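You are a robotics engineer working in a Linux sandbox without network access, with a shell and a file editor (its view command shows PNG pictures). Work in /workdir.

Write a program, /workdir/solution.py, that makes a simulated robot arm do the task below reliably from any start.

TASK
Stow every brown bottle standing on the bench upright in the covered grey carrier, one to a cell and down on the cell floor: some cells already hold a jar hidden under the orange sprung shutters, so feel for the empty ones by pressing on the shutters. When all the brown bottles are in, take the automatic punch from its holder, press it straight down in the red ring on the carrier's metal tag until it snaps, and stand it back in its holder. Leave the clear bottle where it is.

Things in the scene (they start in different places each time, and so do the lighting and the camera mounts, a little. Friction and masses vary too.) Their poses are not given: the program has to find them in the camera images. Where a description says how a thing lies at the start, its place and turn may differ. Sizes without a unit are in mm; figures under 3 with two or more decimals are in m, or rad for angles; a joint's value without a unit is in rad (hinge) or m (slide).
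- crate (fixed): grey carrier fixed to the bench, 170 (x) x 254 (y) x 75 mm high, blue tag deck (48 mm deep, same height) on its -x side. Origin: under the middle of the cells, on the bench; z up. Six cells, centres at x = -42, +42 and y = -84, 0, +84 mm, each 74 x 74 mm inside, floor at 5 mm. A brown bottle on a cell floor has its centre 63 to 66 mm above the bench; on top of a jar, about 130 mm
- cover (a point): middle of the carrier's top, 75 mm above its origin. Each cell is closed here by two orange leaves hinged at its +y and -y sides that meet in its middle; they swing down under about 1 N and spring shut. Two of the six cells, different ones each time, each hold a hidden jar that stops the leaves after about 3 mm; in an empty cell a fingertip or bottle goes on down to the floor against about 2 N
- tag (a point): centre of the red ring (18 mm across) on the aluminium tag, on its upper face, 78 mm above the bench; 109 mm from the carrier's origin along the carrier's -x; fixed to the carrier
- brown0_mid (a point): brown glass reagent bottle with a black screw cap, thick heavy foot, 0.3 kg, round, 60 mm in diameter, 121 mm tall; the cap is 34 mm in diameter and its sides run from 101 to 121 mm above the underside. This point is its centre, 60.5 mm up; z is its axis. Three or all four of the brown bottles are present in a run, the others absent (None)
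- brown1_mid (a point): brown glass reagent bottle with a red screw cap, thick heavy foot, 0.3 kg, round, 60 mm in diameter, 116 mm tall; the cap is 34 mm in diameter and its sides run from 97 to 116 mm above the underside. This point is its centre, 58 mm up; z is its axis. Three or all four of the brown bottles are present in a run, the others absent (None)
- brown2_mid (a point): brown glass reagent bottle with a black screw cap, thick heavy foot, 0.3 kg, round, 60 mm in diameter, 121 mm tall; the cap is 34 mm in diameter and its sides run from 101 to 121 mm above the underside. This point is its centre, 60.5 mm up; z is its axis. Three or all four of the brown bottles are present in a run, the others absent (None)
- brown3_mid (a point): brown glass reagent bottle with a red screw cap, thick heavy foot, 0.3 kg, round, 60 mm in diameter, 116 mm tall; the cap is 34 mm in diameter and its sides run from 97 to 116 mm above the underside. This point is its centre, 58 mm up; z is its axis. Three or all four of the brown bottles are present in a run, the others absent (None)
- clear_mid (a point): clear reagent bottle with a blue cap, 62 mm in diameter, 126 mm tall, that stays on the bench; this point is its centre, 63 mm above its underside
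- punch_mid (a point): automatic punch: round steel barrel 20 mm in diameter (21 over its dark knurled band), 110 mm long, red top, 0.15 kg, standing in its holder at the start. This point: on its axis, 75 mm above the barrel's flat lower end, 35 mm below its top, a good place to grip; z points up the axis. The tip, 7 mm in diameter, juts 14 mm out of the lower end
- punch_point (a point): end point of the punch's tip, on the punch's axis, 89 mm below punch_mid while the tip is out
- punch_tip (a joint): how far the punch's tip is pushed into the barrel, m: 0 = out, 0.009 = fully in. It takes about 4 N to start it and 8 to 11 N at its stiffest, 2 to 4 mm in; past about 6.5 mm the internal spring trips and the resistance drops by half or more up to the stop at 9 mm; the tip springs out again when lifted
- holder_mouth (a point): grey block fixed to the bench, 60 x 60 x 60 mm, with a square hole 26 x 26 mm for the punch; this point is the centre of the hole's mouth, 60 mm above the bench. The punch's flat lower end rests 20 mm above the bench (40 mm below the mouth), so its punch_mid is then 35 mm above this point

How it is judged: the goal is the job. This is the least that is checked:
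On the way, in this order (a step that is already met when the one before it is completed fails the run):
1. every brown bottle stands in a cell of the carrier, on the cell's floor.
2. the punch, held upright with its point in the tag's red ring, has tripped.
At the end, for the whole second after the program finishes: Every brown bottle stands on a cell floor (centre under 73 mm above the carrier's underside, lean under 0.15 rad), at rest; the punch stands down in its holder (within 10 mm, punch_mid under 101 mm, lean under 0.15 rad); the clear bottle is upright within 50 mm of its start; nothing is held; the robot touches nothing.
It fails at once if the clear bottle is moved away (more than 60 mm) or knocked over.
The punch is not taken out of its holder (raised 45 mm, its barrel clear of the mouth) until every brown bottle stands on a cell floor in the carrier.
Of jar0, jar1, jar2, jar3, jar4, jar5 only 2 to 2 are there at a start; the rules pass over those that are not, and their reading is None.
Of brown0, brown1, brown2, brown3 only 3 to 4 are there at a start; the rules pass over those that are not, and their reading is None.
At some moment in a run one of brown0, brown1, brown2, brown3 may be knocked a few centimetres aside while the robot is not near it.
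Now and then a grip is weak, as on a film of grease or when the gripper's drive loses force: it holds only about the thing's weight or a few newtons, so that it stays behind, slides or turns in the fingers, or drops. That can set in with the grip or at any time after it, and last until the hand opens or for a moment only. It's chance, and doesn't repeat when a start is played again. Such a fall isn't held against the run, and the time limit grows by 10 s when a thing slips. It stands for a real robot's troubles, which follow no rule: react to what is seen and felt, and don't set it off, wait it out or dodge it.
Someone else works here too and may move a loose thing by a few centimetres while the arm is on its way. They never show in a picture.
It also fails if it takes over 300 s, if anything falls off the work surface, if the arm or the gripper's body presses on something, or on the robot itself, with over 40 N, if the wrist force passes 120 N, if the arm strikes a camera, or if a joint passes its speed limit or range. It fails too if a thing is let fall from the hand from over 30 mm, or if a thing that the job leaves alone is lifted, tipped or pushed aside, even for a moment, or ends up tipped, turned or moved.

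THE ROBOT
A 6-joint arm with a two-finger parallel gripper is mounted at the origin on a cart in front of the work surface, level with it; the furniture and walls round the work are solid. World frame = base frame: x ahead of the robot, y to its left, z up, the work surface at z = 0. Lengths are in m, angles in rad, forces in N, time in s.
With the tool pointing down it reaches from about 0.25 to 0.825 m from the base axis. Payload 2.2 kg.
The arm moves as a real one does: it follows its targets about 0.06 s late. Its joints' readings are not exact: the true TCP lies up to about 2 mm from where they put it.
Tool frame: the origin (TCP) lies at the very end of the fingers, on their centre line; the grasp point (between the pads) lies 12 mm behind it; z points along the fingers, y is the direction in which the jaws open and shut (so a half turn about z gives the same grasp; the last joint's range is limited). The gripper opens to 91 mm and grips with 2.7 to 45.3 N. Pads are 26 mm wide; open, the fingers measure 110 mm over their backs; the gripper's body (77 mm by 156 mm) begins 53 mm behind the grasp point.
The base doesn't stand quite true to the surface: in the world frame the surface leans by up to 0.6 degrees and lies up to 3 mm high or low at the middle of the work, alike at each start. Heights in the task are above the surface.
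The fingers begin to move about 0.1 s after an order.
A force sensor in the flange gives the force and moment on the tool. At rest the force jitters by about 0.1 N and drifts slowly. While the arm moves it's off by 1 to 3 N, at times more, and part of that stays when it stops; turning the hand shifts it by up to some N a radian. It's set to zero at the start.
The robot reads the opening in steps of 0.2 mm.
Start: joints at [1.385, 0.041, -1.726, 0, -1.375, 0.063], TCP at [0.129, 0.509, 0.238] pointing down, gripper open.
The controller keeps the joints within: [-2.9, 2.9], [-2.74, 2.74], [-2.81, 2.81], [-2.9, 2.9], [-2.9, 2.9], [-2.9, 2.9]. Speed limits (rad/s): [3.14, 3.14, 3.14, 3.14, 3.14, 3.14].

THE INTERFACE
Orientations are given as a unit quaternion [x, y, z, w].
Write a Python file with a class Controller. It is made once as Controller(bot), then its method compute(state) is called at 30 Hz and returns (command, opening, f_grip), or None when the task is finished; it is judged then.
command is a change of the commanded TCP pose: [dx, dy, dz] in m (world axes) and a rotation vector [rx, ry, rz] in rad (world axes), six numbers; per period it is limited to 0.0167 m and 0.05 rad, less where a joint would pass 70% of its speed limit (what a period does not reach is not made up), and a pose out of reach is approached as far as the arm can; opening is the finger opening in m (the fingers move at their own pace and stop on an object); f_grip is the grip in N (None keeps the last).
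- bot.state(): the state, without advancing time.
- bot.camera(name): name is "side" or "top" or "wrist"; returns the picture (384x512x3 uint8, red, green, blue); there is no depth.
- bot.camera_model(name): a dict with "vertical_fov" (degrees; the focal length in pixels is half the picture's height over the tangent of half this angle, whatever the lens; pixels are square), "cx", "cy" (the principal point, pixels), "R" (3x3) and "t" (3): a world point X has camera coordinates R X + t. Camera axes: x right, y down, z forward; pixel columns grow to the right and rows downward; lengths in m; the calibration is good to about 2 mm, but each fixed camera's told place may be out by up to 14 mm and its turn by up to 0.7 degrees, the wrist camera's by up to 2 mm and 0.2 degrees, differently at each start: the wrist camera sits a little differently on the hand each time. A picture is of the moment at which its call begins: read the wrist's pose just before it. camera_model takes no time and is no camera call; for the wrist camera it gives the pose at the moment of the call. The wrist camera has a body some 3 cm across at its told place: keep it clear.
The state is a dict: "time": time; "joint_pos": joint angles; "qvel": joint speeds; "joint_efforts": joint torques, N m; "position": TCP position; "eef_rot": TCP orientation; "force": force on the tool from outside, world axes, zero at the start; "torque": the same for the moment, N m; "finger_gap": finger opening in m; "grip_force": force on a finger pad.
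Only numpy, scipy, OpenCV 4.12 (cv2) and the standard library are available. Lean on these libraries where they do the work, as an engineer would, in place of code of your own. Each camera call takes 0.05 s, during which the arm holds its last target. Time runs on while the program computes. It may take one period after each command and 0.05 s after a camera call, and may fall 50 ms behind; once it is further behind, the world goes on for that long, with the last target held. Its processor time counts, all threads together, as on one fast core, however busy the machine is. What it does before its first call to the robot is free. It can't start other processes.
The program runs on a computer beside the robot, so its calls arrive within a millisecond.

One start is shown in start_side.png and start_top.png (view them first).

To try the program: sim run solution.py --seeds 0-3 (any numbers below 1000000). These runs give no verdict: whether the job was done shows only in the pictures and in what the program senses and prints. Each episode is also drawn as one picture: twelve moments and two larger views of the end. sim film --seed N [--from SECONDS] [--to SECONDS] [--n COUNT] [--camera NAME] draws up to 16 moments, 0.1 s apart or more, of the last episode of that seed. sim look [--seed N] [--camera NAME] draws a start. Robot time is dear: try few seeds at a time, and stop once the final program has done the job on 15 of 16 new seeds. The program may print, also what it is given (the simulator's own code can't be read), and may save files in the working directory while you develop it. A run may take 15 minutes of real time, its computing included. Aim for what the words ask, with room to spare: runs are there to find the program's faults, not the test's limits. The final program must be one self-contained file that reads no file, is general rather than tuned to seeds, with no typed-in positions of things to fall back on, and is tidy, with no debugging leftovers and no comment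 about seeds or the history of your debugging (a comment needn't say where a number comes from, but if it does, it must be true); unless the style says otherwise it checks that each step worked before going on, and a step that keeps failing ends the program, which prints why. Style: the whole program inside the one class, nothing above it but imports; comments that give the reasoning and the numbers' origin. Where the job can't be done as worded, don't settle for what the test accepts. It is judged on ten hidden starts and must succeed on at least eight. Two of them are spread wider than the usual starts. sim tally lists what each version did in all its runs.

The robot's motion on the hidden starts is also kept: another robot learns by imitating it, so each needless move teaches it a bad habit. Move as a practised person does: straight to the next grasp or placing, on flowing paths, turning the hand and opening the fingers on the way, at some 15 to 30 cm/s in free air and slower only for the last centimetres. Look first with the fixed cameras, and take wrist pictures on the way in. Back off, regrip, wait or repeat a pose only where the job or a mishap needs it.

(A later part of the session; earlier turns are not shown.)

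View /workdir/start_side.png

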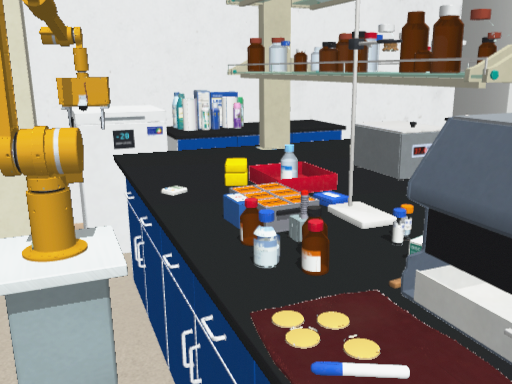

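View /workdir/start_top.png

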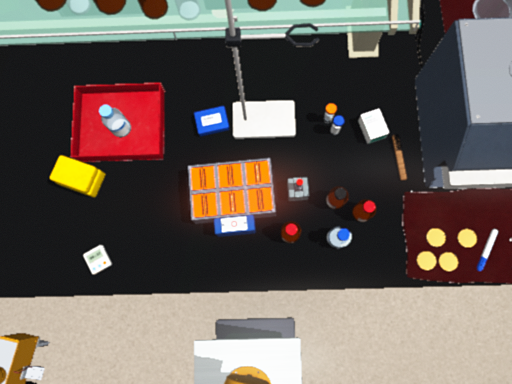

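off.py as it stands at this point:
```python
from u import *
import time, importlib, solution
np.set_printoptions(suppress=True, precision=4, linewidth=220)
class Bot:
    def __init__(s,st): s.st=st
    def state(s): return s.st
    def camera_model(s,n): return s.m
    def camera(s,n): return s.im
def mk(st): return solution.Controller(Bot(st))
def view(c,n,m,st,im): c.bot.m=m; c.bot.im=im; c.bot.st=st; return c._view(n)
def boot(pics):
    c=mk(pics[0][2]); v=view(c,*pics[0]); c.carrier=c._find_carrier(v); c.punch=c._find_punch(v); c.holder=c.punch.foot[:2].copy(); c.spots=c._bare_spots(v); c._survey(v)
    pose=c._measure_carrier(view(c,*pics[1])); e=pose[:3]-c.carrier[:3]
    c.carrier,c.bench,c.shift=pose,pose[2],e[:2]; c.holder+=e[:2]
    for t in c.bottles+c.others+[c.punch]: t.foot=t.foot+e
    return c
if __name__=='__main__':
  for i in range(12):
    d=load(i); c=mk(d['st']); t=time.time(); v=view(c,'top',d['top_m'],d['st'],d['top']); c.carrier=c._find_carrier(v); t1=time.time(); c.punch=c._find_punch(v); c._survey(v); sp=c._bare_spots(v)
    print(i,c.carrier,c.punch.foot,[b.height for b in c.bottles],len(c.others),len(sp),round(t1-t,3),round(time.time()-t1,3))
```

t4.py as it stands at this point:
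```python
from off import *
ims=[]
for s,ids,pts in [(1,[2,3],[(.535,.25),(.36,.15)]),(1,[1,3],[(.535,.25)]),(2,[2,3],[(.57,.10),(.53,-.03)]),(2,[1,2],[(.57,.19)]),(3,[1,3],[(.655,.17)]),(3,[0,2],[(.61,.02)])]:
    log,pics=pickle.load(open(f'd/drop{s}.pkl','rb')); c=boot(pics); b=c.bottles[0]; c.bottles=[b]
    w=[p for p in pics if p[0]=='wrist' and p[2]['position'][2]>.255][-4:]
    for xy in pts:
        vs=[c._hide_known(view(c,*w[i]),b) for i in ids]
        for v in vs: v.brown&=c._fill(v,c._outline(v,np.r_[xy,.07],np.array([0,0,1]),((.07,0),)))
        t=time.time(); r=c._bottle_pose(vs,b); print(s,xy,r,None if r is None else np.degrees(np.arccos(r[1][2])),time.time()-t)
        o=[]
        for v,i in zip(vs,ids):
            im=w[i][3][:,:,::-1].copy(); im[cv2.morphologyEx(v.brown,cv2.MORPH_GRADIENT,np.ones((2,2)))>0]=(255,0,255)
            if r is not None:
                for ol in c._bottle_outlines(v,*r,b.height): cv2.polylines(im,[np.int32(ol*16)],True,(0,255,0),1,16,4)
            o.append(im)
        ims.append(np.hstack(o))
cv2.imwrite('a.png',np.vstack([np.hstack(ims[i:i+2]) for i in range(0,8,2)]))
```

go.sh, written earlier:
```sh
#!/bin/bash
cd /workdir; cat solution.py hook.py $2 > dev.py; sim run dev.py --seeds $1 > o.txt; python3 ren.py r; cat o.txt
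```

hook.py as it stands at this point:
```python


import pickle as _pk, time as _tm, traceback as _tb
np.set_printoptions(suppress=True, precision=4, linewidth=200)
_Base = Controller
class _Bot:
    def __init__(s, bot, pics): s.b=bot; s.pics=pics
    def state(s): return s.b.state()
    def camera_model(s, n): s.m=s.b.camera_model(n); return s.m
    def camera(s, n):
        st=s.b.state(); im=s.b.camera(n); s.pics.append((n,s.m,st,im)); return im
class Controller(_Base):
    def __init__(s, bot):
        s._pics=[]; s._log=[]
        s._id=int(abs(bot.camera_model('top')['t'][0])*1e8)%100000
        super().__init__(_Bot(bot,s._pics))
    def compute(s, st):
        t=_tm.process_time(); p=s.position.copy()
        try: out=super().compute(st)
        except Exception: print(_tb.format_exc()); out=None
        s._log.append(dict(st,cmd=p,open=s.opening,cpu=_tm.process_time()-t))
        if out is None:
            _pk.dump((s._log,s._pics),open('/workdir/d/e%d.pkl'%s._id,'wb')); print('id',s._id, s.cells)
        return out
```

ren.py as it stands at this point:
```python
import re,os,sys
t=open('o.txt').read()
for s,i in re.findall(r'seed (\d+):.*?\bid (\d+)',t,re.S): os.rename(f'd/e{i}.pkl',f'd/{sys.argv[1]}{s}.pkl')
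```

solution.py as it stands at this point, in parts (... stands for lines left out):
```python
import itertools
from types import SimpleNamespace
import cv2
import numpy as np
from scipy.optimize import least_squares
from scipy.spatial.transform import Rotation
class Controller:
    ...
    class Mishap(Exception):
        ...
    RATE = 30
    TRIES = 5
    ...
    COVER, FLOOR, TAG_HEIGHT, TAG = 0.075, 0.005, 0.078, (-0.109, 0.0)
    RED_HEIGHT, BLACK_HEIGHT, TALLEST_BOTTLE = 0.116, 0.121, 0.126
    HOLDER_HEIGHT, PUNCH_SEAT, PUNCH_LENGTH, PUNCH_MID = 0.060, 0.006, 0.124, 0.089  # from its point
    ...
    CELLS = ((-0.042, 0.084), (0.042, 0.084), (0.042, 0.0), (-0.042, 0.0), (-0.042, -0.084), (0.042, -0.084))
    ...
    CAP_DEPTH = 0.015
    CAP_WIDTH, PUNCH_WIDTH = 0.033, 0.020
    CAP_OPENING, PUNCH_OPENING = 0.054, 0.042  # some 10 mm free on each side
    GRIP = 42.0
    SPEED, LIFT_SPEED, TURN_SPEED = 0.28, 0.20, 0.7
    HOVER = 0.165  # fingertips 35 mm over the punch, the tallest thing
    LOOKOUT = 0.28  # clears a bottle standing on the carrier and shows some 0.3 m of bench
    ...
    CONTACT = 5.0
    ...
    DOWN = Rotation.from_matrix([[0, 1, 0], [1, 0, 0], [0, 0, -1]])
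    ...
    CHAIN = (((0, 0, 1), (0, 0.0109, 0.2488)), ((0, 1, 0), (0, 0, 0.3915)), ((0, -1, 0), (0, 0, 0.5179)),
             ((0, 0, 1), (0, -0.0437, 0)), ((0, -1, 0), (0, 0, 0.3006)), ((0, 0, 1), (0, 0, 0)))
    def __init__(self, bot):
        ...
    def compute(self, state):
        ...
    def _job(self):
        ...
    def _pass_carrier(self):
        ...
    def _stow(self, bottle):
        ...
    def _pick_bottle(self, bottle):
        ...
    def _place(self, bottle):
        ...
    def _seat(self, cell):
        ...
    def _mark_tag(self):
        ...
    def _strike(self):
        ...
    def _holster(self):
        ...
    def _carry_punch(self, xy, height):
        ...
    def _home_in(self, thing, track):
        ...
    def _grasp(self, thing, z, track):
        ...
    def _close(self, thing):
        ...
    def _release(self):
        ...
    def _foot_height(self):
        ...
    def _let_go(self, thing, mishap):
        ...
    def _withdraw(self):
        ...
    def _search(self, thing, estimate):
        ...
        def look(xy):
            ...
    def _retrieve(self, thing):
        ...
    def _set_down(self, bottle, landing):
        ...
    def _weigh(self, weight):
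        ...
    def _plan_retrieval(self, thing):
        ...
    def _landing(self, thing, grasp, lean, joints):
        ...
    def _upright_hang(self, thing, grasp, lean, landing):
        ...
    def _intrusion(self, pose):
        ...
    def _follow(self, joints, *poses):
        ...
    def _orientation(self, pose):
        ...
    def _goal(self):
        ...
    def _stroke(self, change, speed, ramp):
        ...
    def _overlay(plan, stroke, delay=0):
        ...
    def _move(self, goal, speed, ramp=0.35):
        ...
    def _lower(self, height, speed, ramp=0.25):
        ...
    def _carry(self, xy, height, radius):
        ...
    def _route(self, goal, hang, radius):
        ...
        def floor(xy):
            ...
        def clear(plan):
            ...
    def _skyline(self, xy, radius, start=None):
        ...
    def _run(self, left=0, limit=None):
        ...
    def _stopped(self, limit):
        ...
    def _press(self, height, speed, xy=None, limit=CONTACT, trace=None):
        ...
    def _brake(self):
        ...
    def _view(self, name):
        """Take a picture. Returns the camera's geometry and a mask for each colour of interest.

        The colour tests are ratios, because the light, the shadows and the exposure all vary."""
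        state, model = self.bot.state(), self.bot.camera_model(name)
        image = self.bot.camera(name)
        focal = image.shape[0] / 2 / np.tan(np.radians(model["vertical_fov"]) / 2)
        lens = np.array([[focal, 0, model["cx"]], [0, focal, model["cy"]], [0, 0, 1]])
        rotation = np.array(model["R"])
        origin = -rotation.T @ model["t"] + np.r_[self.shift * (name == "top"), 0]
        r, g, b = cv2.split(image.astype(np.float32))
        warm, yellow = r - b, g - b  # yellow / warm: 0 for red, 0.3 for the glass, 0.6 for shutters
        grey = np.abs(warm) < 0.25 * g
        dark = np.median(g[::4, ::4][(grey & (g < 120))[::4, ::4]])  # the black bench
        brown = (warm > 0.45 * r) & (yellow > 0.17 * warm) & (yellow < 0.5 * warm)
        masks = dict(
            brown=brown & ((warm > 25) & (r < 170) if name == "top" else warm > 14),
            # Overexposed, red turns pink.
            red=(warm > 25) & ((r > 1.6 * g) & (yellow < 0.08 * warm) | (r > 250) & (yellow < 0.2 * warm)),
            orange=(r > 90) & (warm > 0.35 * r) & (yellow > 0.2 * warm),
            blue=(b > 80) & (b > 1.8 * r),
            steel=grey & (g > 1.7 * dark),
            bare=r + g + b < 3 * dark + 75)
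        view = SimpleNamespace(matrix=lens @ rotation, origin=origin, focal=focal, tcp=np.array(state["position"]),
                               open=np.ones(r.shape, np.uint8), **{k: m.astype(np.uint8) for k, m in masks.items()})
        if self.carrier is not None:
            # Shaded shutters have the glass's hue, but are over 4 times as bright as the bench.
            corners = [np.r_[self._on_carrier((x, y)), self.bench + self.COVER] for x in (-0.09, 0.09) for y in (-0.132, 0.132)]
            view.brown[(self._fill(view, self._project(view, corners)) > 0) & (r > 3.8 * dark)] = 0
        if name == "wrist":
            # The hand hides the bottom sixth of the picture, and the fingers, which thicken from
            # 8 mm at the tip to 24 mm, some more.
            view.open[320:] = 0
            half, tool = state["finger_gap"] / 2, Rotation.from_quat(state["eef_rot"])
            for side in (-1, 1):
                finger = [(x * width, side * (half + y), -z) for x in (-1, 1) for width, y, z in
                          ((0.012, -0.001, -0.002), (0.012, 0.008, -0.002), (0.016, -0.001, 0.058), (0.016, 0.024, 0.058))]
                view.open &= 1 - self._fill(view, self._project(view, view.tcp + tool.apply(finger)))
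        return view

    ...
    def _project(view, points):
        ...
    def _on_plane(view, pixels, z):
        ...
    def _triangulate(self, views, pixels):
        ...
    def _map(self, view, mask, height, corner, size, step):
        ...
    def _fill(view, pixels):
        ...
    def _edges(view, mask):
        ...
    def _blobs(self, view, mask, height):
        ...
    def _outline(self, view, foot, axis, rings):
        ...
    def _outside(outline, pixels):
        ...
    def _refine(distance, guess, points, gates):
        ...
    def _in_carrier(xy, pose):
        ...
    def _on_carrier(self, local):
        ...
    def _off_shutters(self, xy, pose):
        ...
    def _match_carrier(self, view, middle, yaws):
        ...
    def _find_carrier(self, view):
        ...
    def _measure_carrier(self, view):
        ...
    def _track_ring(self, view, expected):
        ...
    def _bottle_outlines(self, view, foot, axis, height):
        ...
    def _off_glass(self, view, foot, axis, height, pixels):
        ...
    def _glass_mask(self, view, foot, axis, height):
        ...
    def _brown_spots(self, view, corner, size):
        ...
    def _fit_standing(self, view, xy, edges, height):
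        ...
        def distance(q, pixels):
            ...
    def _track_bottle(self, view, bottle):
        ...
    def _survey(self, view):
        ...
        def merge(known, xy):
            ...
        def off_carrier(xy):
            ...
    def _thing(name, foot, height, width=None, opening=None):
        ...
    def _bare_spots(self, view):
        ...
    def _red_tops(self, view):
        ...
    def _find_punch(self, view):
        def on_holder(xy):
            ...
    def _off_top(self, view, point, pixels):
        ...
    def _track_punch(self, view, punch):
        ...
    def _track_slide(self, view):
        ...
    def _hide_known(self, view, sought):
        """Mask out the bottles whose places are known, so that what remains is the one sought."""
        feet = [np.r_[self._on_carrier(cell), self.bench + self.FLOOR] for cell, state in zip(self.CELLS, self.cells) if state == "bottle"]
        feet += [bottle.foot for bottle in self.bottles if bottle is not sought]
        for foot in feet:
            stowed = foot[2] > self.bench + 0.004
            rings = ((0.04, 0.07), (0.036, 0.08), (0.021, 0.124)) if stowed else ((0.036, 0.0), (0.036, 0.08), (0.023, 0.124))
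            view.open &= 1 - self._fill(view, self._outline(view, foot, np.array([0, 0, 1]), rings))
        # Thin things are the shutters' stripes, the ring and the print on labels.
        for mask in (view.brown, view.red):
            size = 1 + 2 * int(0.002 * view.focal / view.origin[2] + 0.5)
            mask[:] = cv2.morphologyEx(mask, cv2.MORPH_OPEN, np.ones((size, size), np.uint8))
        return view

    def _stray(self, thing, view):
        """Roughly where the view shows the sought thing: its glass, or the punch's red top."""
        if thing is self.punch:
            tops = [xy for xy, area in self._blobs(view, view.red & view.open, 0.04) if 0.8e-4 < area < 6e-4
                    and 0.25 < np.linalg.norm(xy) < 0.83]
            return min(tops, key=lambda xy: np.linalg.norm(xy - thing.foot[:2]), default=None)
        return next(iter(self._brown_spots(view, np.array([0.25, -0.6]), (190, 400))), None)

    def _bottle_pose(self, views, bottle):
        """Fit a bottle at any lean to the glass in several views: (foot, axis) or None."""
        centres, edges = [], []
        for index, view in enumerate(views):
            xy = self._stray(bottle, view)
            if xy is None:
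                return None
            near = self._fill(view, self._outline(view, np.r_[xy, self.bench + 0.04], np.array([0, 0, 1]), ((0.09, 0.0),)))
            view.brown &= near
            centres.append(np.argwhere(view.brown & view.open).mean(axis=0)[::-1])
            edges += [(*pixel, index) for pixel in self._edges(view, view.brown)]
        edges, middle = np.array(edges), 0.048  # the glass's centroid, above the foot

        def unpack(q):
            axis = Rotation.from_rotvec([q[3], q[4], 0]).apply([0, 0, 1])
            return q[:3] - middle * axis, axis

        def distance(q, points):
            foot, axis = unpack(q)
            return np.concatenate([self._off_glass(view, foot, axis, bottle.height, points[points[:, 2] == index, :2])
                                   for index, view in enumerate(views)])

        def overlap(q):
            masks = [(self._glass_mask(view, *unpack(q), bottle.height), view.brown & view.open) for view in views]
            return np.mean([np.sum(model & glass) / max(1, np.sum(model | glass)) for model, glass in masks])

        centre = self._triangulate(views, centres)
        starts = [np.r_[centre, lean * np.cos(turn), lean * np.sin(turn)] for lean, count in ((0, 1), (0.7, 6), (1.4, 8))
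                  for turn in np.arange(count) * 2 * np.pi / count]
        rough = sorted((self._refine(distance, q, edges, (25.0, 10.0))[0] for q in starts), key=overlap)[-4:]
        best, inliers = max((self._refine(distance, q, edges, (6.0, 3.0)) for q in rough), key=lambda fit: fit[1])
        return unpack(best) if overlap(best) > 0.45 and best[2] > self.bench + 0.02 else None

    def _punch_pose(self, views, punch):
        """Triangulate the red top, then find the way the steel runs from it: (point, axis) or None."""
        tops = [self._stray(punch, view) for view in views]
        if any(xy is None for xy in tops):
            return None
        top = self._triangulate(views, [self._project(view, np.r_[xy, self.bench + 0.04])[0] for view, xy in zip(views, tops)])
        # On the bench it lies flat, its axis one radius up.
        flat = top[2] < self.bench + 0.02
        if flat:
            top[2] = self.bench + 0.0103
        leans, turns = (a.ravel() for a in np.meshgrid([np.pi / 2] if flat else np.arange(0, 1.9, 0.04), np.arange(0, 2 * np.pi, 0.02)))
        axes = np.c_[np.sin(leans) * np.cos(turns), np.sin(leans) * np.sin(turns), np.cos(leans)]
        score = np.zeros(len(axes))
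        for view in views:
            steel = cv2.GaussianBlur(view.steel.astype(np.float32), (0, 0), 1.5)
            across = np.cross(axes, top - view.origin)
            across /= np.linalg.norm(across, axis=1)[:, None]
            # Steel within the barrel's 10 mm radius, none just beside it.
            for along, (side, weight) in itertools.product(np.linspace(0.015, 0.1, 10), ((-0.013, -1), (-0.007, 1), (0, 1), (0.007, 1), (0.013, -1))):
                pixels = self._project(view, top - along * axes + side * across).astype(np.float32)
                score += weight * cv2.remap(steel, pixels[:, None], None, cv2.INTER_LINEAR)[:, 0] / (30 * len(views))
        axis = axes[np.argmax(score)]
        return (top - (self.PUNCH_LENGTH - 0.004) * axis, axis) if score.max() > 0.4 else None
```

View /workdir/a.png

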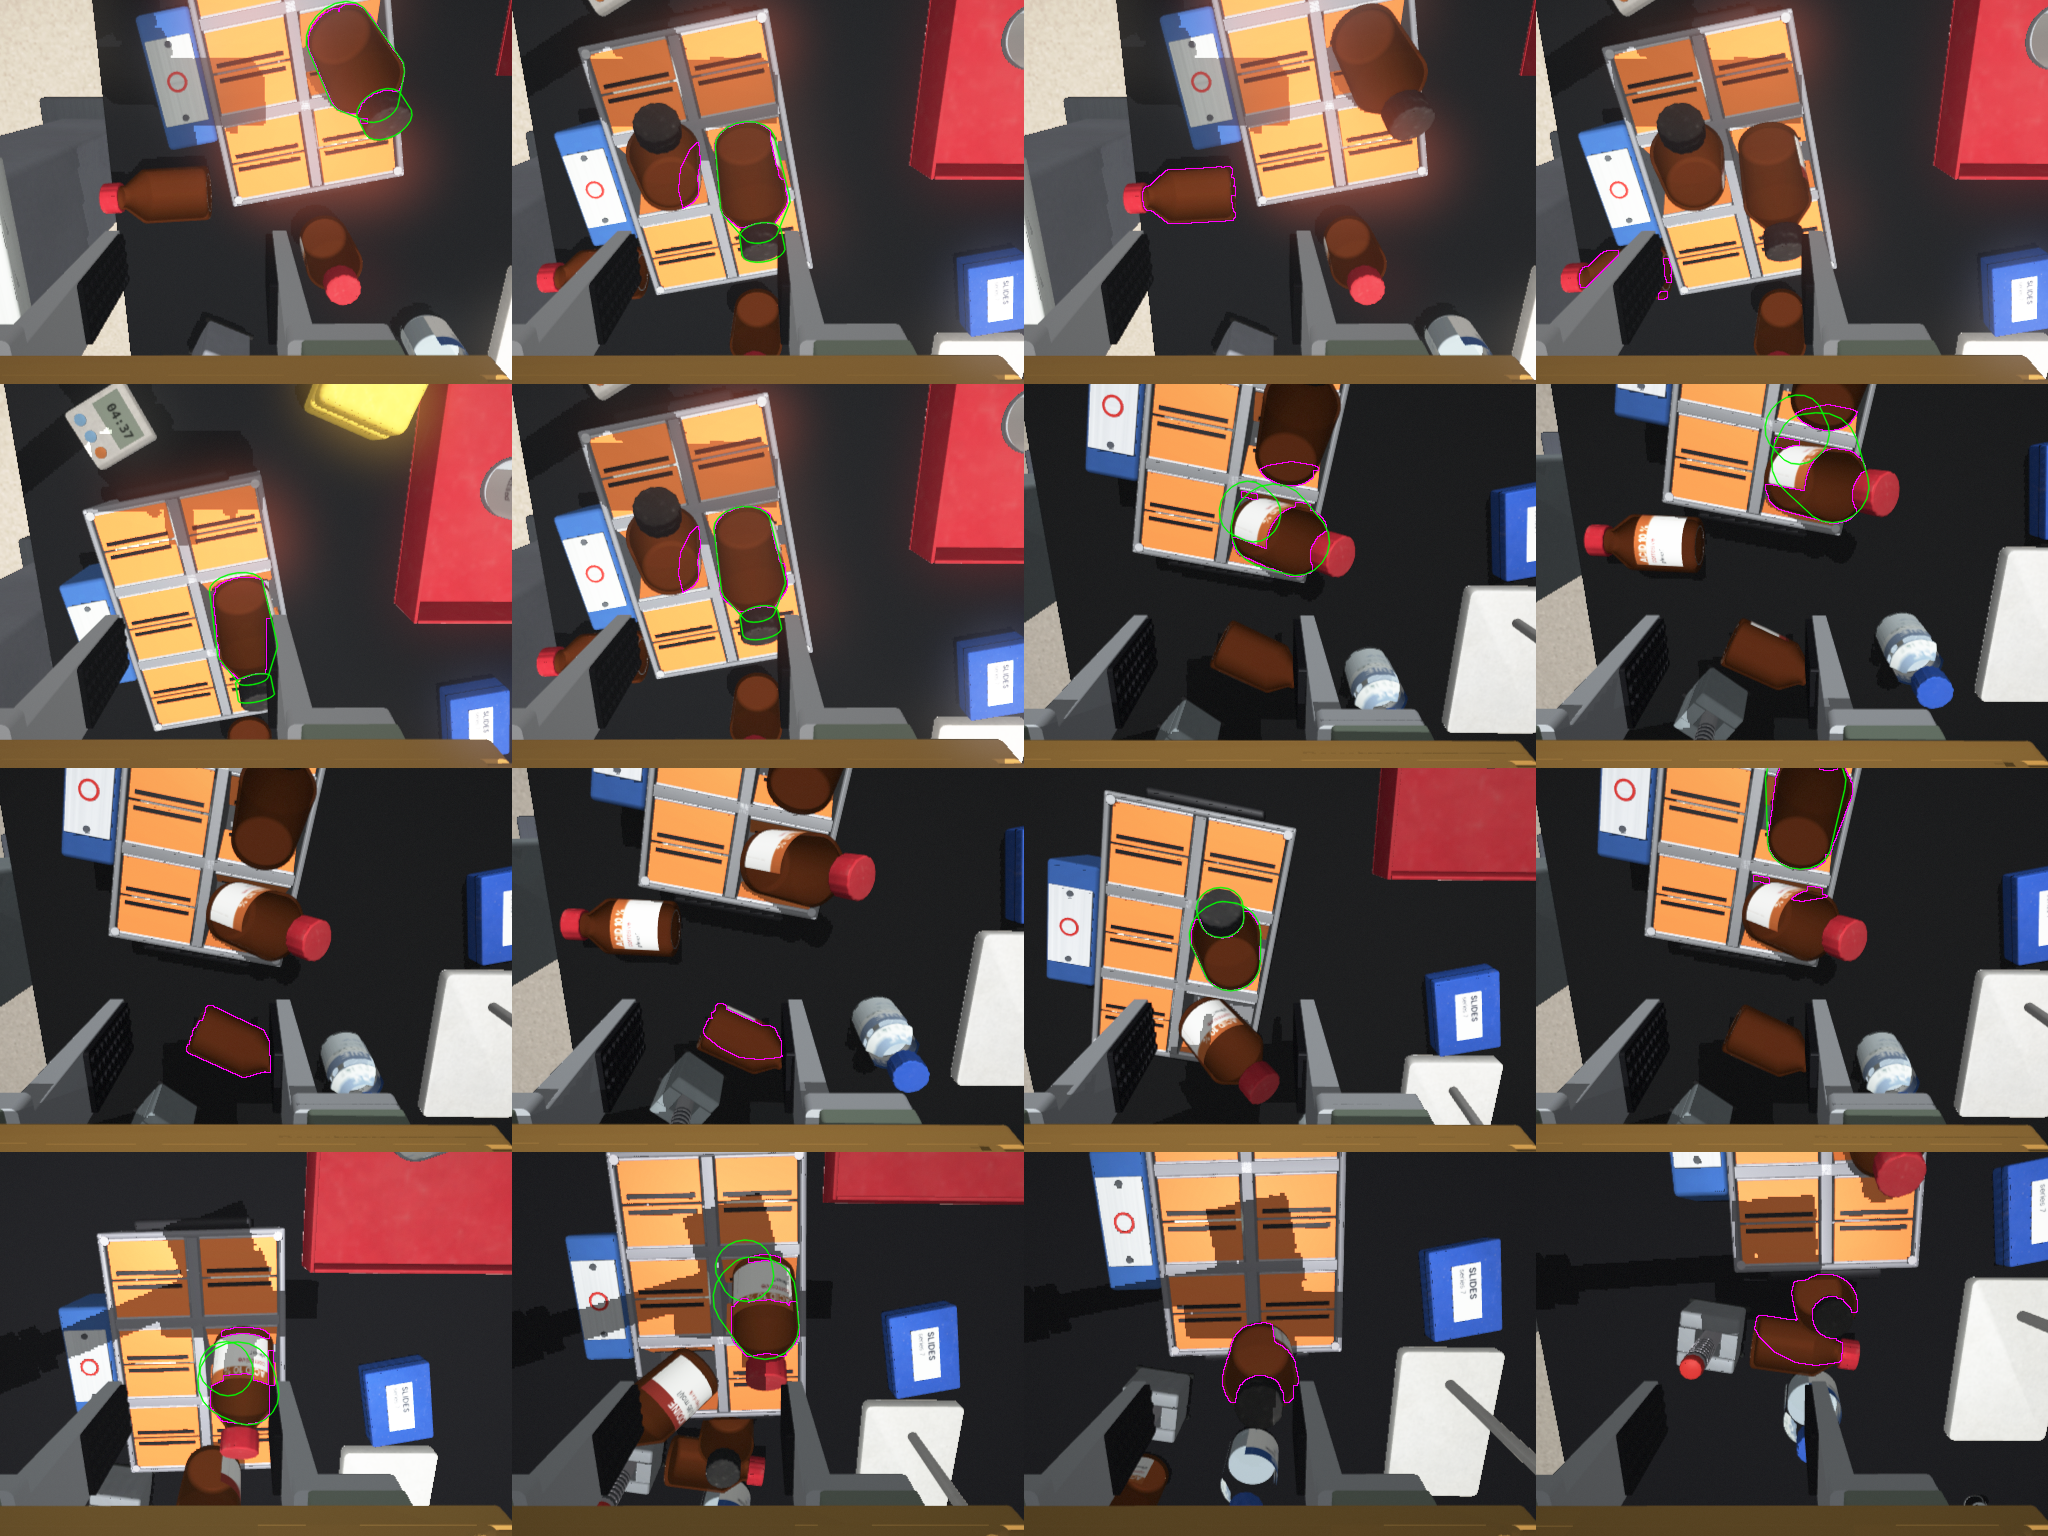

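```bash
cd /workdir; python3 - <<'E'
s=open('solution.py').read()
def rep(a,b):
    global s
    assert a in s,a
    s=s.replace(a,b)
a=s.index("    def _bottle_pose("); b=s.index("    def _punch_pose(")
s=s[:a]+'''    def _bottle_pose(self, views, bottle):
        """Fit a bottle at any lean to several views: (foot, axis) or None."""
        red = bottle.height == self.RED_HEIGHT
        centres, edges, rewards = [], [], []
        for index, view in enumerate(views):
            xy = self._stray(bottle, view)
            if xy is None:
                return None
            near = self._fill(view, self._outline(view, np.r_[xy, self.bench + 0.04], np.array([0, 0, 1]), ((0.1, 0.0),)))
            view.brown &= near
            cap = (view.red if red else view.black) & near
            # The label is a hole in the glass: the hull spans it, and its edges are left out.
            glass = np.argwhere(view.brown & view.open)[:, ::-1]
            hull = self._fill(view, glass)
            label = cv2.erode(hull, np.ones((5, 5))) & (1 - cv2.dilate(cap, np.ones((5, 5))))
            centres.append(np.argwhere(hull).mean(axis=0)[::-1])
            edges += [(x, y, 2 * index) for x, y in self._edges(view, view.brown) if not label[int(y), int(x)]]
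            edges += [(x, y, 2 * index + 1) for x, y in self._edges(view, cap * red)]
            # What a pixel is worth under the model's body, and under its cap.
            rewards.append((np.select([view.brown, hull & (1 - view.black), view.steel], [1, 0.5, 0], -1) * view.open if False else
                            np.select([view.brown > 0, hull > view.black, view.steel > view.black], [1, 0.5, 0], -1) * view.open,
                            np.where(cap, 1.5 if red else 0.5, -1) * view.open))
        edges, middle = np.array(edges), 0.045  # the glass's centroid, above the foot

        def unpack(q):
            axis = cv2.Rodrigues(np.array([q[3], q[4], 0.0]))[0][:, 2]
            return q[:3] - middle * axis, axis

        def distance(q, points):
            parts = []
            for index, view in enumerate(views):
                body, cap = self._bottle_outlines(view, *unpack(q), bottle.height)
                on_glass, on_cap = (points[points[:, 2] == 2 * index + part, :2] for part in (0, 1))
                parts += [np.maximum(self._outside(body, on_glass), -self._outside(cap, on_glass)), self._outside(cap, on_cap)]
            return np.concatenate(parts)

        def score(q):
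            total = 0.0
            for view, (under_body, under_cap) in zip(views, rewards):
                body, cap = (self._fill(view, outline) > 0 for outline in self._bottle_outlines(view, *unpack(q), bottle.height))
                total += under_body[body & ~cap].sum() + under_cap[cap].sum()
            return total / sum(np.maximum(under_body, 0).sum() for under_body, _ in rewards)

        centre = self._triangulate(views, centres)
        starts = [np.r_[centre, lean * np.cos(turn), lean * np.sin(turn)] for lean, count in ((0, 1), (0.7, 8), (1.4, 10))
                  for turn in np.arange(count) * 2 * np.pi / count]
        rough = sorted((self._refine(distance, q, edges, (25.0, 10.0))[0] for q in starts), key=score)[-4:]
        best = max((self._refine(distance, q, edges, (6.0, 3.0))[0] for q in rough), key=score)
        print("pose score", score(best), unpack(best))
        return unpack(best) if score(best) > 0.6 and best[2] > self.bench + 0.02 else None

'''.replace("np.select([view.brown, hull & (1 - view.black), view.steel], [1, 0.5, 0], -1) * view.open if False else\n                            ","")+s[b:]
rep("""            size = 1 + 2 * int(0.002 * view.focal / view.origin[2] + 0.5)
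            mask[:] = cv2.morphologyEx(mask, cv2.MORPH_OPEN, np.ones((size, size), np.uint8))
""","""            mask[:] = cv2.morphologyEx(mask, cv2.MORPH_OPEN, np.ones((3, 3), np.uint8))
""")
rep("""            bare=r + g + b < 3 * dark + 75)""","""            black=(r < 3 * dark) & (warm < 0.4 * r) & (b < 3 * dark))""")
rep("view.bare","view.black")
open('solution.py','w').write(s)
E
python3 off.py | cut -c1-130; sed -i 's/((.07,0),)/((.075 if xy[1]>0.05 and xy[0]>.4 else .1,0),)/' t4.py; python3 t4.py
```

View /workdir/a.png

```text
0 [ 0.6772  0.1476  0.     -0.2202] [ 0.6085 -0.0731  0.006 ] [0.121, 0.116, 0.116, 0.121] 3 218 0.139 0.125
1 [0.4853 0.2913 0.     0.1956] [ 0.405 -0.074  0.006] [0.121, 0.116, 0.121, 0.116] 3 129 0.139 0.116
2 [ 0.5377  0.2023  0.     -0.1834] [ 0.4548 -0.1685  0.006 ] [0.121, 0.121, 0.116, 0.116] 3 112 0.139 0.118
3 [0.6134 0.162  0.     0.0384] [ 0.5013 -0.042   0.006 ] [0.121, 0.116, 0.121, 0.116] 4 167 0.138 0.12
4 [ 0.6755  0.1948  0.     -0.196 ] [ 0.4827 -0.0216  0.006 ] [0.121, 0.121, 0.116] 3 229 0.137 0.099
5 [ 0.6649  0.2561  0.     -0.1014] [0.5065 0.0088 0.006 ] [0.121, 0.121, 0.116, 0.116] 3 218 0.137 0.114
6 [ 0.5305  0.1387  0.     -0.0482] [ 0.4322 -0.1175  0.006 ] [0.121, 0.116, 0.121, 0.116] 3 110 0.139 0.096
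7 [ 0.6203  0.1173  0.     -0.1177] [ 0.5128 -0.1465  0.006 ] [0.116, 0.116, 0.121] 4 202 0.14 0.099
8 [0.6524 0.1467 0.     0.1223] [0.4507 0.0139 0.006 ] [0.121, 0.116, 0.121] 3 245 0.138 0.099
9 [0.6085 0.1923 0.     0.1173] [ 0.6043 -0.0279  0.006 ] [0.116, 0.121, 0.116, 0.121] 3 154 0.14 0.119
10 [ 0.5141  0.1815  0.     -0.1599] [ 0.523  -0.0321  0.006 ] [0.116, 0.121, 0.121, 0.116] 3 58 0.155 0.124
11 [ 0.5099  0.2789  0.     -0.2053] [ 0.5304 -0.1243  0.006 ] [0.121, 0.116, 0.116] 4 230 0.138 0.098
pose score 0.7742562077114831 (array([0.5319, 0.2931, 0.0589]), array([ 0.1282, -0.5356,  0.8347]))
1 (0.535, 0.25) (array([0.5319, 0.2931, 0.0589]), array([ 0.1282, -0.5356,  0.8347])) 33.41528407862943 2.009843349456787
1 (0.36, 0.15) None None 0.04562187194824219
pose score 0.8022287436548223 (array([0.5263, 0.2923, 0.0378]), array([ 0.187 , -0.6245,  0.7583]))
1 (0.535, 0.25) (array([0.5263, 0.2923, 0.0378]), array([ 0.187 , -0.6245,  0.7583])) 40.684550937213885 1.9091415405273438
pose score 0.8392698860838449 (array([0.5555, 0.1704, 0.1147]), array([ 0.1583, -0.981 , -0.1119]))
2 (0.57, 0.1) (array([0.5555, 0.1704, 0.1147]), array([ 0.1583, -0.981 , -0.1119])) 96.42299920373915 2.2379229068756104
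pose score 0.002012342366514623 (array([ -0.3653,  -6.1588, -10.0437]), array([-0.9912,  0.0909,  0.0967]))
2 (0.53, -0.03) None None 1.404778003692627
pose score 0.8425326497773453 (array([0.5699, 0.1334, 0.09  ]), array([0.0062, 0.9198, 0.3922]))
2 (0.57, 0.19) (array([0.5699, 0.1334, 0.09  ]), array([0.0062, 0.9198, 0.3922])) 66.90602312381378 1.9623534679412842
pose score 0.7349654945777193 (array([0.6541, 0.1138, 0.0663]), array([0.0351, 0.9843, 0.1728]))
3 (0.655, 0.17) (array([0.6541, 0.1138, 0.0663]), array([0.0351, 0.9843, 0.1728])) 80.04789477831196 1.8725361824035645
pose score 0.40995872033023734 (array([0.6152, 0.0355, 0.0217]), array([ 0.0102, -0.2011,  0.9795]))
3 (0.61, 0.02) None None 2.273205280303955
```

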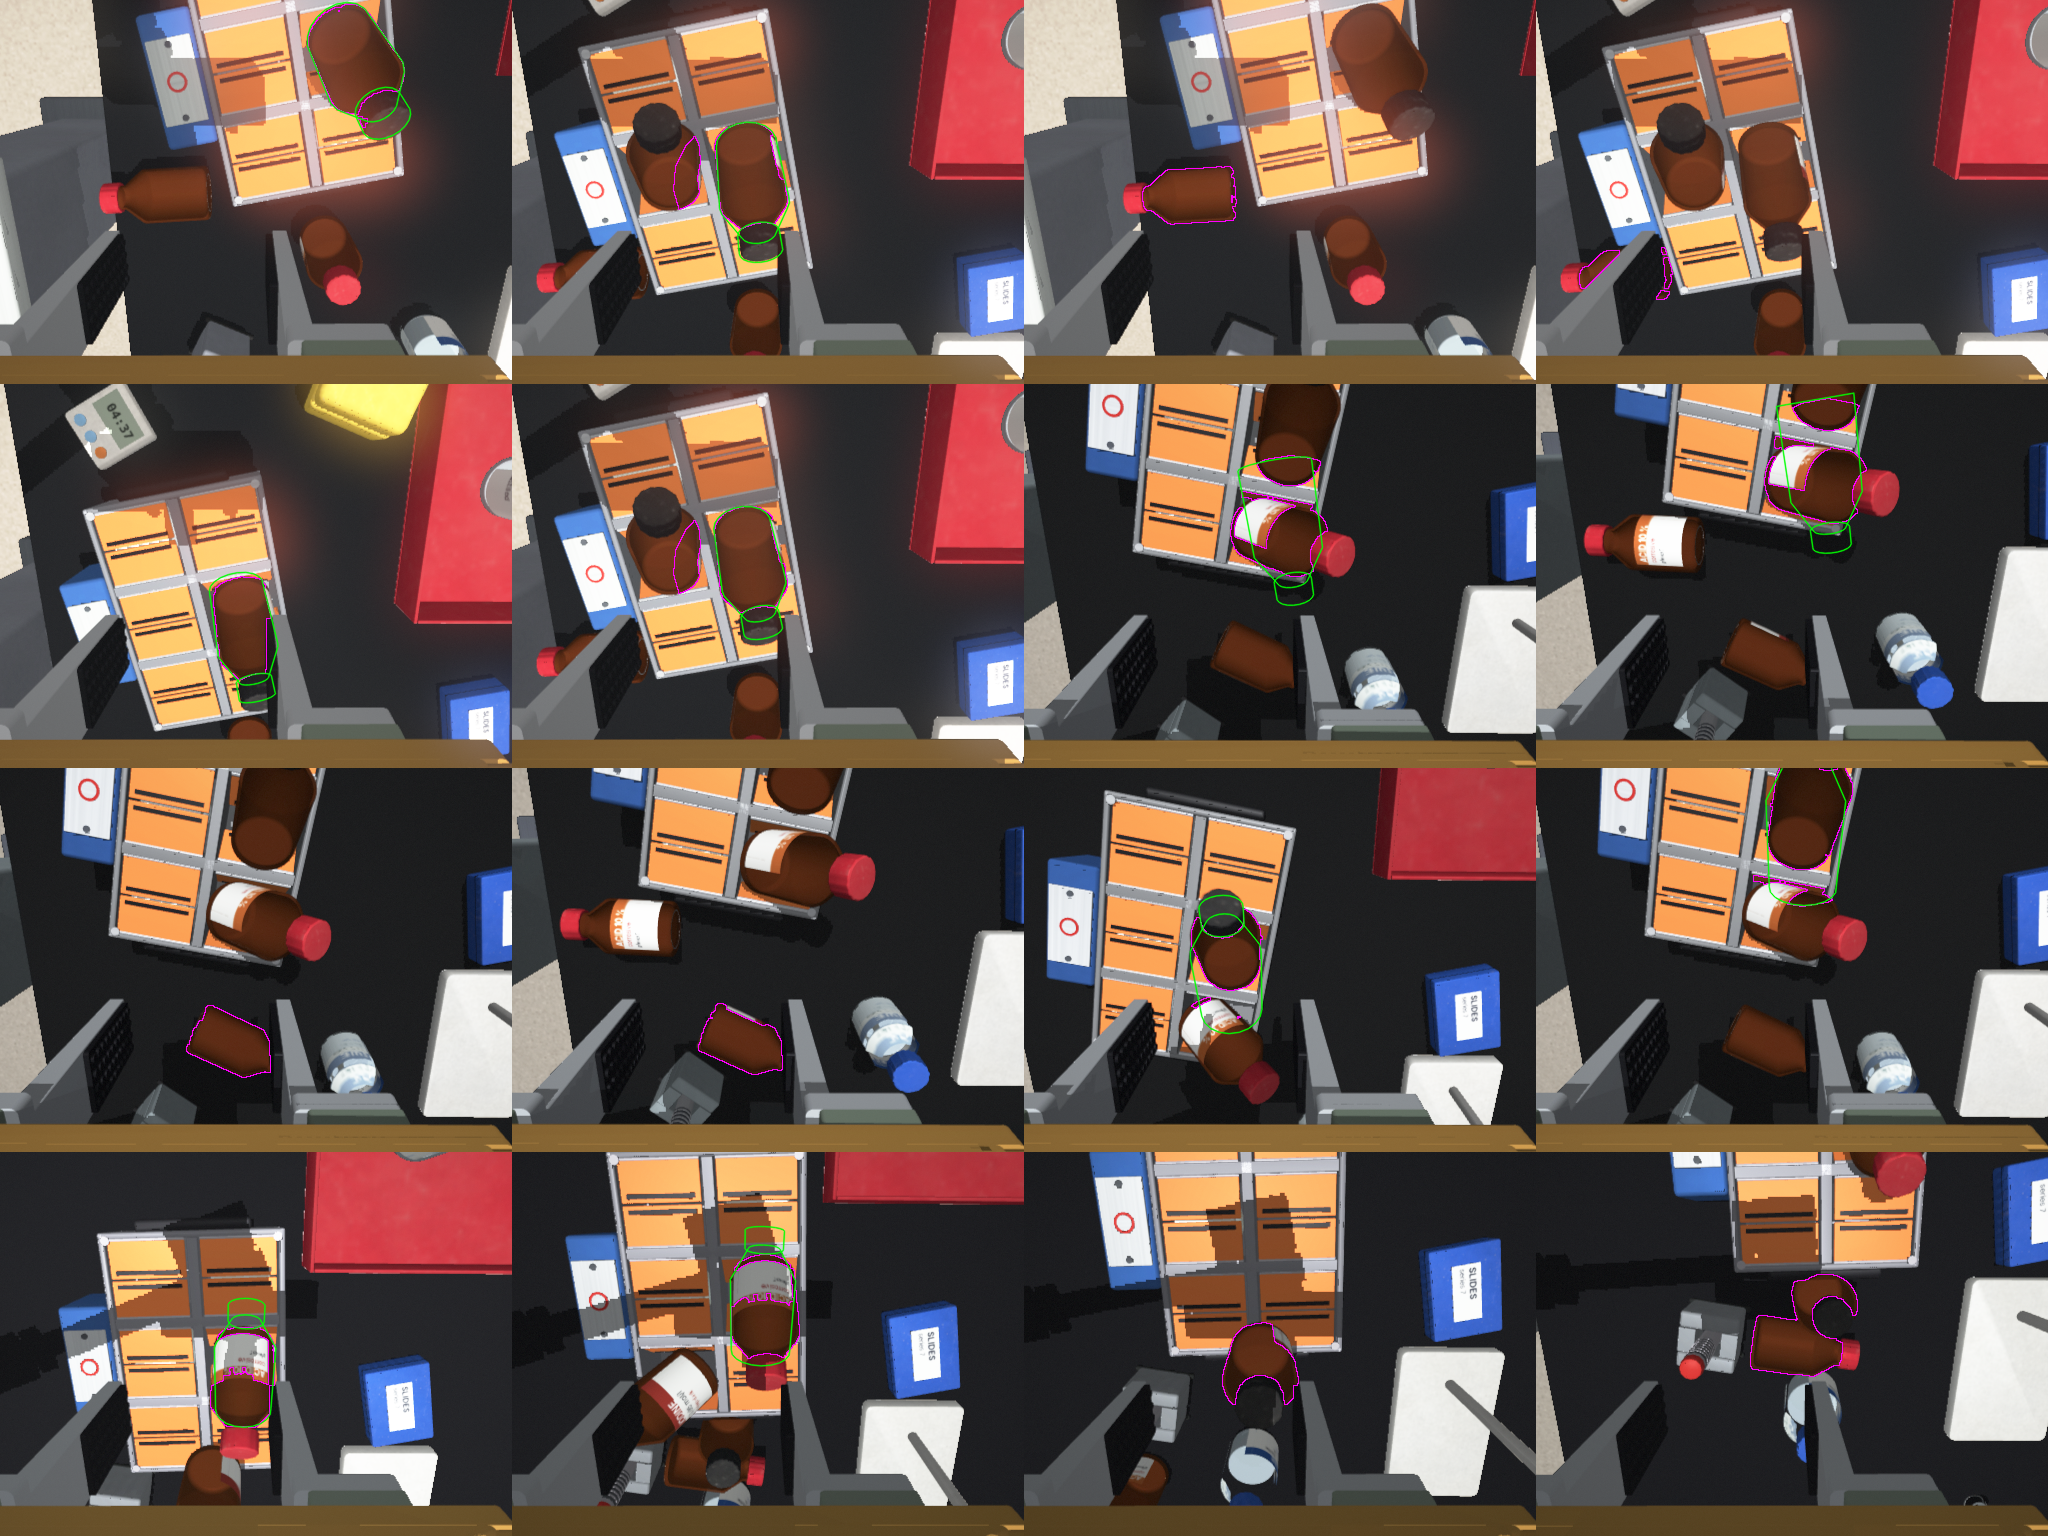

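```bash
cd /workdir; python3 - <<'E'
s=open('solution.py').read()
def rep(a,b):
    global s
    assert a in s,a
    s=s.replace(a,b)
rep("""            view.brown &= near
            cap = (view.red if red else view.black) & near
""","""            _, patches = cv2.connectedComponents(cv2.dilate(view.brown & view.open & near, np.ones((7, 7))))
            view.brown &= patches == 1 + np.argmax(np.bincount(patches.ravel(), minlength=2)[1:])
            cap = (view.red if red else view.black) & near
""")
rep("""        print("pose score", score(best), unpack(best))
""","""        self.dbg = (score(best), unpack(best))
""")
open('solution.py','w').write(s)
E
cat > hook.py <<'E'


import pickle as _pk, time as _tm, traceback as _tb
np.set_printoptions(suppress=True, precision=4, linewidth=200)
_Base = Controller
class _Bot:
    def __init__(s, bot, pics): s.b=bot; s.pics=pics
    def state(s): return s.b.state()
    def camera_model(s, n): s.m=s.b.camera_model(n); return s.m
    def camera(s, n):
        st=s.b.state(); im=s.b.camera(n); s.pics.append((n,s.m,st,im)); return im
class Controller(_Base):
    def __init__(s, bot):
        s._pics=[]; s._log=[]; s._fits=[]
        s._id=int(abs(bot.camera_model('top')['t'][0])*1e8)%100000
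        super().__init__(_Bot(bot,s._pics))
    def _p(s,*a): print('%.1f'%s.state['time'],*a)
    def _track_bottle(s,v,b):
        o=b.foot[:2].copy(); r=super()._track_bottle(v,b)
        if r is None or np.linalg.norm(r-o)>.003: s._p('  track',len(s._pics)-1,'held' if s.held else '',None if r is None else ((r-o)*1000).round(1))
        return r
    def _track_punch(s,v,b):
        o=b.foot[:2].copy(); r=super()._track_punch(v,b); s._p('  punch',len(s._pics)-1,None if r is None else ((r-o)*1000).round(1)); return r
    def _track_slide(s,v):
        r=super()._track_slide(v)
        if abs(r)>.0015: s._p('  slide',round(r*1000))
        return r
    def _track_ring(s,v,e):
        r=super()._track_ring(v,e); s._p('  ring',((r-e)*1000).round(1),'hang',(s.hang*1000).round(1)); return r
    def _press(s,h,*a,**k):
        r=yield from super()._press(h,*a,**k)
        if r: s._p('  stop at %.1f (to %.1f)'%(s._foot_height()*1000,h*1000),(s.hang*1000).round(1))
        return r
    def _bottle_pose(s,v,b):
        s.dbg=None; r=super()._bottle_pose(v,b); s._p('  pose',len(s._pics)-1,s.dbg,r is not None); s._fits.append((len(s._pics)-1,r,b.height,list(s.cells),[x.foot.copy() for x in s.bottles if x is not b])); return r
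    def _punch_pose(s,v,b):
        r=super()._punch_pose(v,b); s._p('  ppose',len(s._pics)-1,r); s._fits.append((len(s._pics)-1,r,b.height,list(s.cells),[])); return r
    def _plan_retrieval(s,t):
        r=super()._plan_retrieval(t); s._p('  plan',r,s._intrusion(r[0])); return r
    def _tamper(s,out): return out
    def compute(s, st):
        t=_tm.process_time(); p=s.pose[:3].copy()
        try: out=super().compute(st)
        except Exception: print(_tb.format_exc()); out=None
        s._log.append(dict(st,cmd=p,open=s.opening,cpu=_tm.process_time()-t,zero=s.zero))
        if out is None:
            _pk.dump((s._log,s._pics),open('/workdir/d/e%d.pkl'%s._id,'wb')); _pk.dump(s._fits,open('/workdir/d/f%d.pkl'%s._id,'wb')); print('id',s._id, s.cells)
            return None
        return s._tamper(out)
E
cat > ren.py <<'E'
import re,os,sys
t=open('o.txt').read()
for blk in re.split(r'(?m)^(?=seed \d+:)',t):
    m=re.match(r'seed (\d+):.*?\bid (\d+)',blk,re.S)
    if m:
        s,i=m.groups(); os.rename(f'd/e{i}.pkl',f'd/r{s}.pkl')
        if os.path.exists(f'd/f{i}.pkl'): os.rename(f'd/f{i}.pkl',f'd/fit{s}.pkl')
E
cat > drop2.py <<'E'
_C2=Controller
class Controller(_C2):
    _done=None; _n=0; WHAT=('bottle',)
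    def _tamper(s,out):
        if s._done is None: s._done=[]; s._rng=np.random.default_rng(s._id+1); s._y=s._rng.uniform(-.24,.03)
        if s.held and s.held.name in s.WHAT and not any(s.held is d for d in s._done):
            if s._in_carrier(s.pose[:2],s.carrier)[1]>s._y-0.035 and s._foot_height()>.065 or s.held.name=='bottle' and s._foot_height()<.07 and s._skyline(s.pose[None,:2],0)[0]>0:
                s._done.append(s.held); s._n=4; s._p('DROP',s.held.name,s._y); s._y=s._rng.uniform(-.24,.06); s._w=s.held.width
        if s._n>0:
            s._n-=1; return out[0],s._w+.008,out[2]
        return out
E
./go.sh 5 | cut -c1-220;  ./go.sh 1-2 drop2.py | cut -c1-260
```

```text
seed 5: ran (35.24 s, 0.06 s of it while the program computed)
  peaks (forces smoothed over 0.04 s; joint_speed as a share of its limit): {'wrist_N': 15.59, 'joint_speed': 0.22}
  printed:
    6.7   stop at 72.4 (to 64.0) [   1.6   -0.5 -100.9]
    9.0   stop at -0.4 (to -15.0) [   1.6   -0.5 -100.9]
    10.3 s, bottle: more cells felt blocked than there are jars
    13.8   stop at 72.8 (to 64.0) [   1.6    0.  -100.6]
    16.1   stop at 0.0 (to -15.0) [   1.6    0.  -100.6]
    17.4 s, bottle: more cells felt blocked than there are jars
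    20.9   stop at 72.5 (to 64.0) [   1.4    0.5 -100.6]
    23.2   stop at -0.1 (to -15.0) [   1.4    0.5 -100.6]
    24.5 s, bottle: more cells felt blocked than there are jars
    26.8 s, bottle: it slipped out of the fingers
    27.0   track 14  [-0.7  3.1]
    30.1   stop at 72.4 (to 64.0) [   1.6   -0.2 -101.1]
    32.4   stop at -0.1 (to -15.0) [   1.6   -0.2 -101.1]
    33.7 s, bottle: more cells felt blocked than there are jars
    Stopped: a bottle is still not stowed after 5 tries
    id 50645 ['unknown', 'unknown', 'unknown', 'unknown', 'unknown', 'unknown']
seed 5 drawn, picture: /workdir/pics/film_44_5.png
1 run
seed 1: ran (56.83 s, 1.47 s of it while the program computed)
  peaks (forces smoothed over 0.04 s; joint_speed as a share of its limit): {'wrist_N': 24.39, 'joint_speed': 0.28}; upsets: ['brown2 knocked at 44.2 s']
  printed:
    5.9 DROP bottle -0.22568125344204287
    6.3 s, bottle: it slipped out of the fingers
    9.8   pose 7 (np.float64(1.0805290384512827), (array([0.5366, 0.0339, 0.0317]), array([-0.1525, -0.9881,  0.0196]))) True
    9.8   plan (array([ 0.5193, -0.0783,  0.0226, -0.1531,  0.3102]), np.float64(1.551147868162106), array([ 0.5173, -0.0872,  0.1097,  0.    , -1.1   ])) 0.0
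    19.2   stop at 4.8 (to -15.0) [   0.    27.2 -110.6]
    22.4   track 8  [-0.9 -9.8]
    26.3   stop at 72.6 (to 64.0) [   0.2    0.1 -100.7]
    29.1   stop at -0.4 (to -15.0) [   0.2    0.1 -100.7]
    30.5 s, bottle: more cells felt blocked than there are jars
    34.6   stop at 72.8 (to 64.0) [   0.3   -0.4 -100.8]
    37.4   stop at -0.1 (to -15.0) [   0.3   -0.4 -100.8]
    38.8 s, bottle: more cells felt blocked than there are jars
    42.9   stop at 72.7 (to 64.0) [   0.3   -0.7 -100.8]
    45.7   stop at -0.1 (to -15.0) [   0.3   -0.7 -100.8]
    47.0 s, bottle: more cells felt blocked than there are jars
    51.2   stop at 72.7 (to 64.0) [   0.3   -0.4 -100.8]
    54.0   stop at -0.1 (to -15.0) [   0.3   -0.4 -100.8]
    55.3 s, bottle: more cells felt blocked than there are jars
    Stopped: a bottle is still not stowed after 5 tries
    id 64410 ['unknown', 'unknown', 'unknown', 'unknown', 'unknown', 'unknown']
seed 2: ran (35.71 s, 2.88 s of it while the program computed)
  peaks (forces smoothed over 0.04 s; joint_speed as a share of its limit): {'wrist_N': 14.8, 'joint_speed': 0.34}; upsets: ['brown0 was moved 19 mm at 4.0 s']
  printed:
    3.0   track 2  [0.1 5.8]
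    5.4 DROP bottle -0.10527576536886457
    5.9 s, bottle: it slipped out of the fingers
    9.1   pose 7 (np.float64(1.4602432625804913), (array([0.5494, 0.0878, 0.0557]), array([0.0966, 0.6282, 0.772 ]))) True
    9.1   plan (array([ 0.5601,  0.1571,  0.1345, -0.1526, -0.3444]), np.float64(-0.6887621183267589), array([0.677 , 0.0942, 0.105 , 0.    , 0.3444])) 0.0
    17.6   stop at -1.5 (to -15.0) [  -0.    -4.1 -105.4]
    24.1   stop at 5.0 (to -3.0) [   1.9    0.1 -100.6]
    26.4   track 12  [-1.2  5.8]
    27.7   track 14 held None
    29.4 DROP bottle -0.10909242130435245
    29.9 s, bottle: it slipped out of the fingers
    33.0   pose 17 (np.float64(1.0180621103536678), (array([0.6332, 0.0824, 0.0228]), array([0.9587, 0.2744, 0.0756]))) True
    Stopped: the hand cannot get at the fallen bottle
    id 65407 ['bottle', 'unknown', 'unknown', 'unknown', 'unknown', 'unknown']
seed 1 drawn, picture: /workdir/pics/film_46_1.png
seed 2 drawn, picture: /workdir/pics/film_46_2.png
2 run
```

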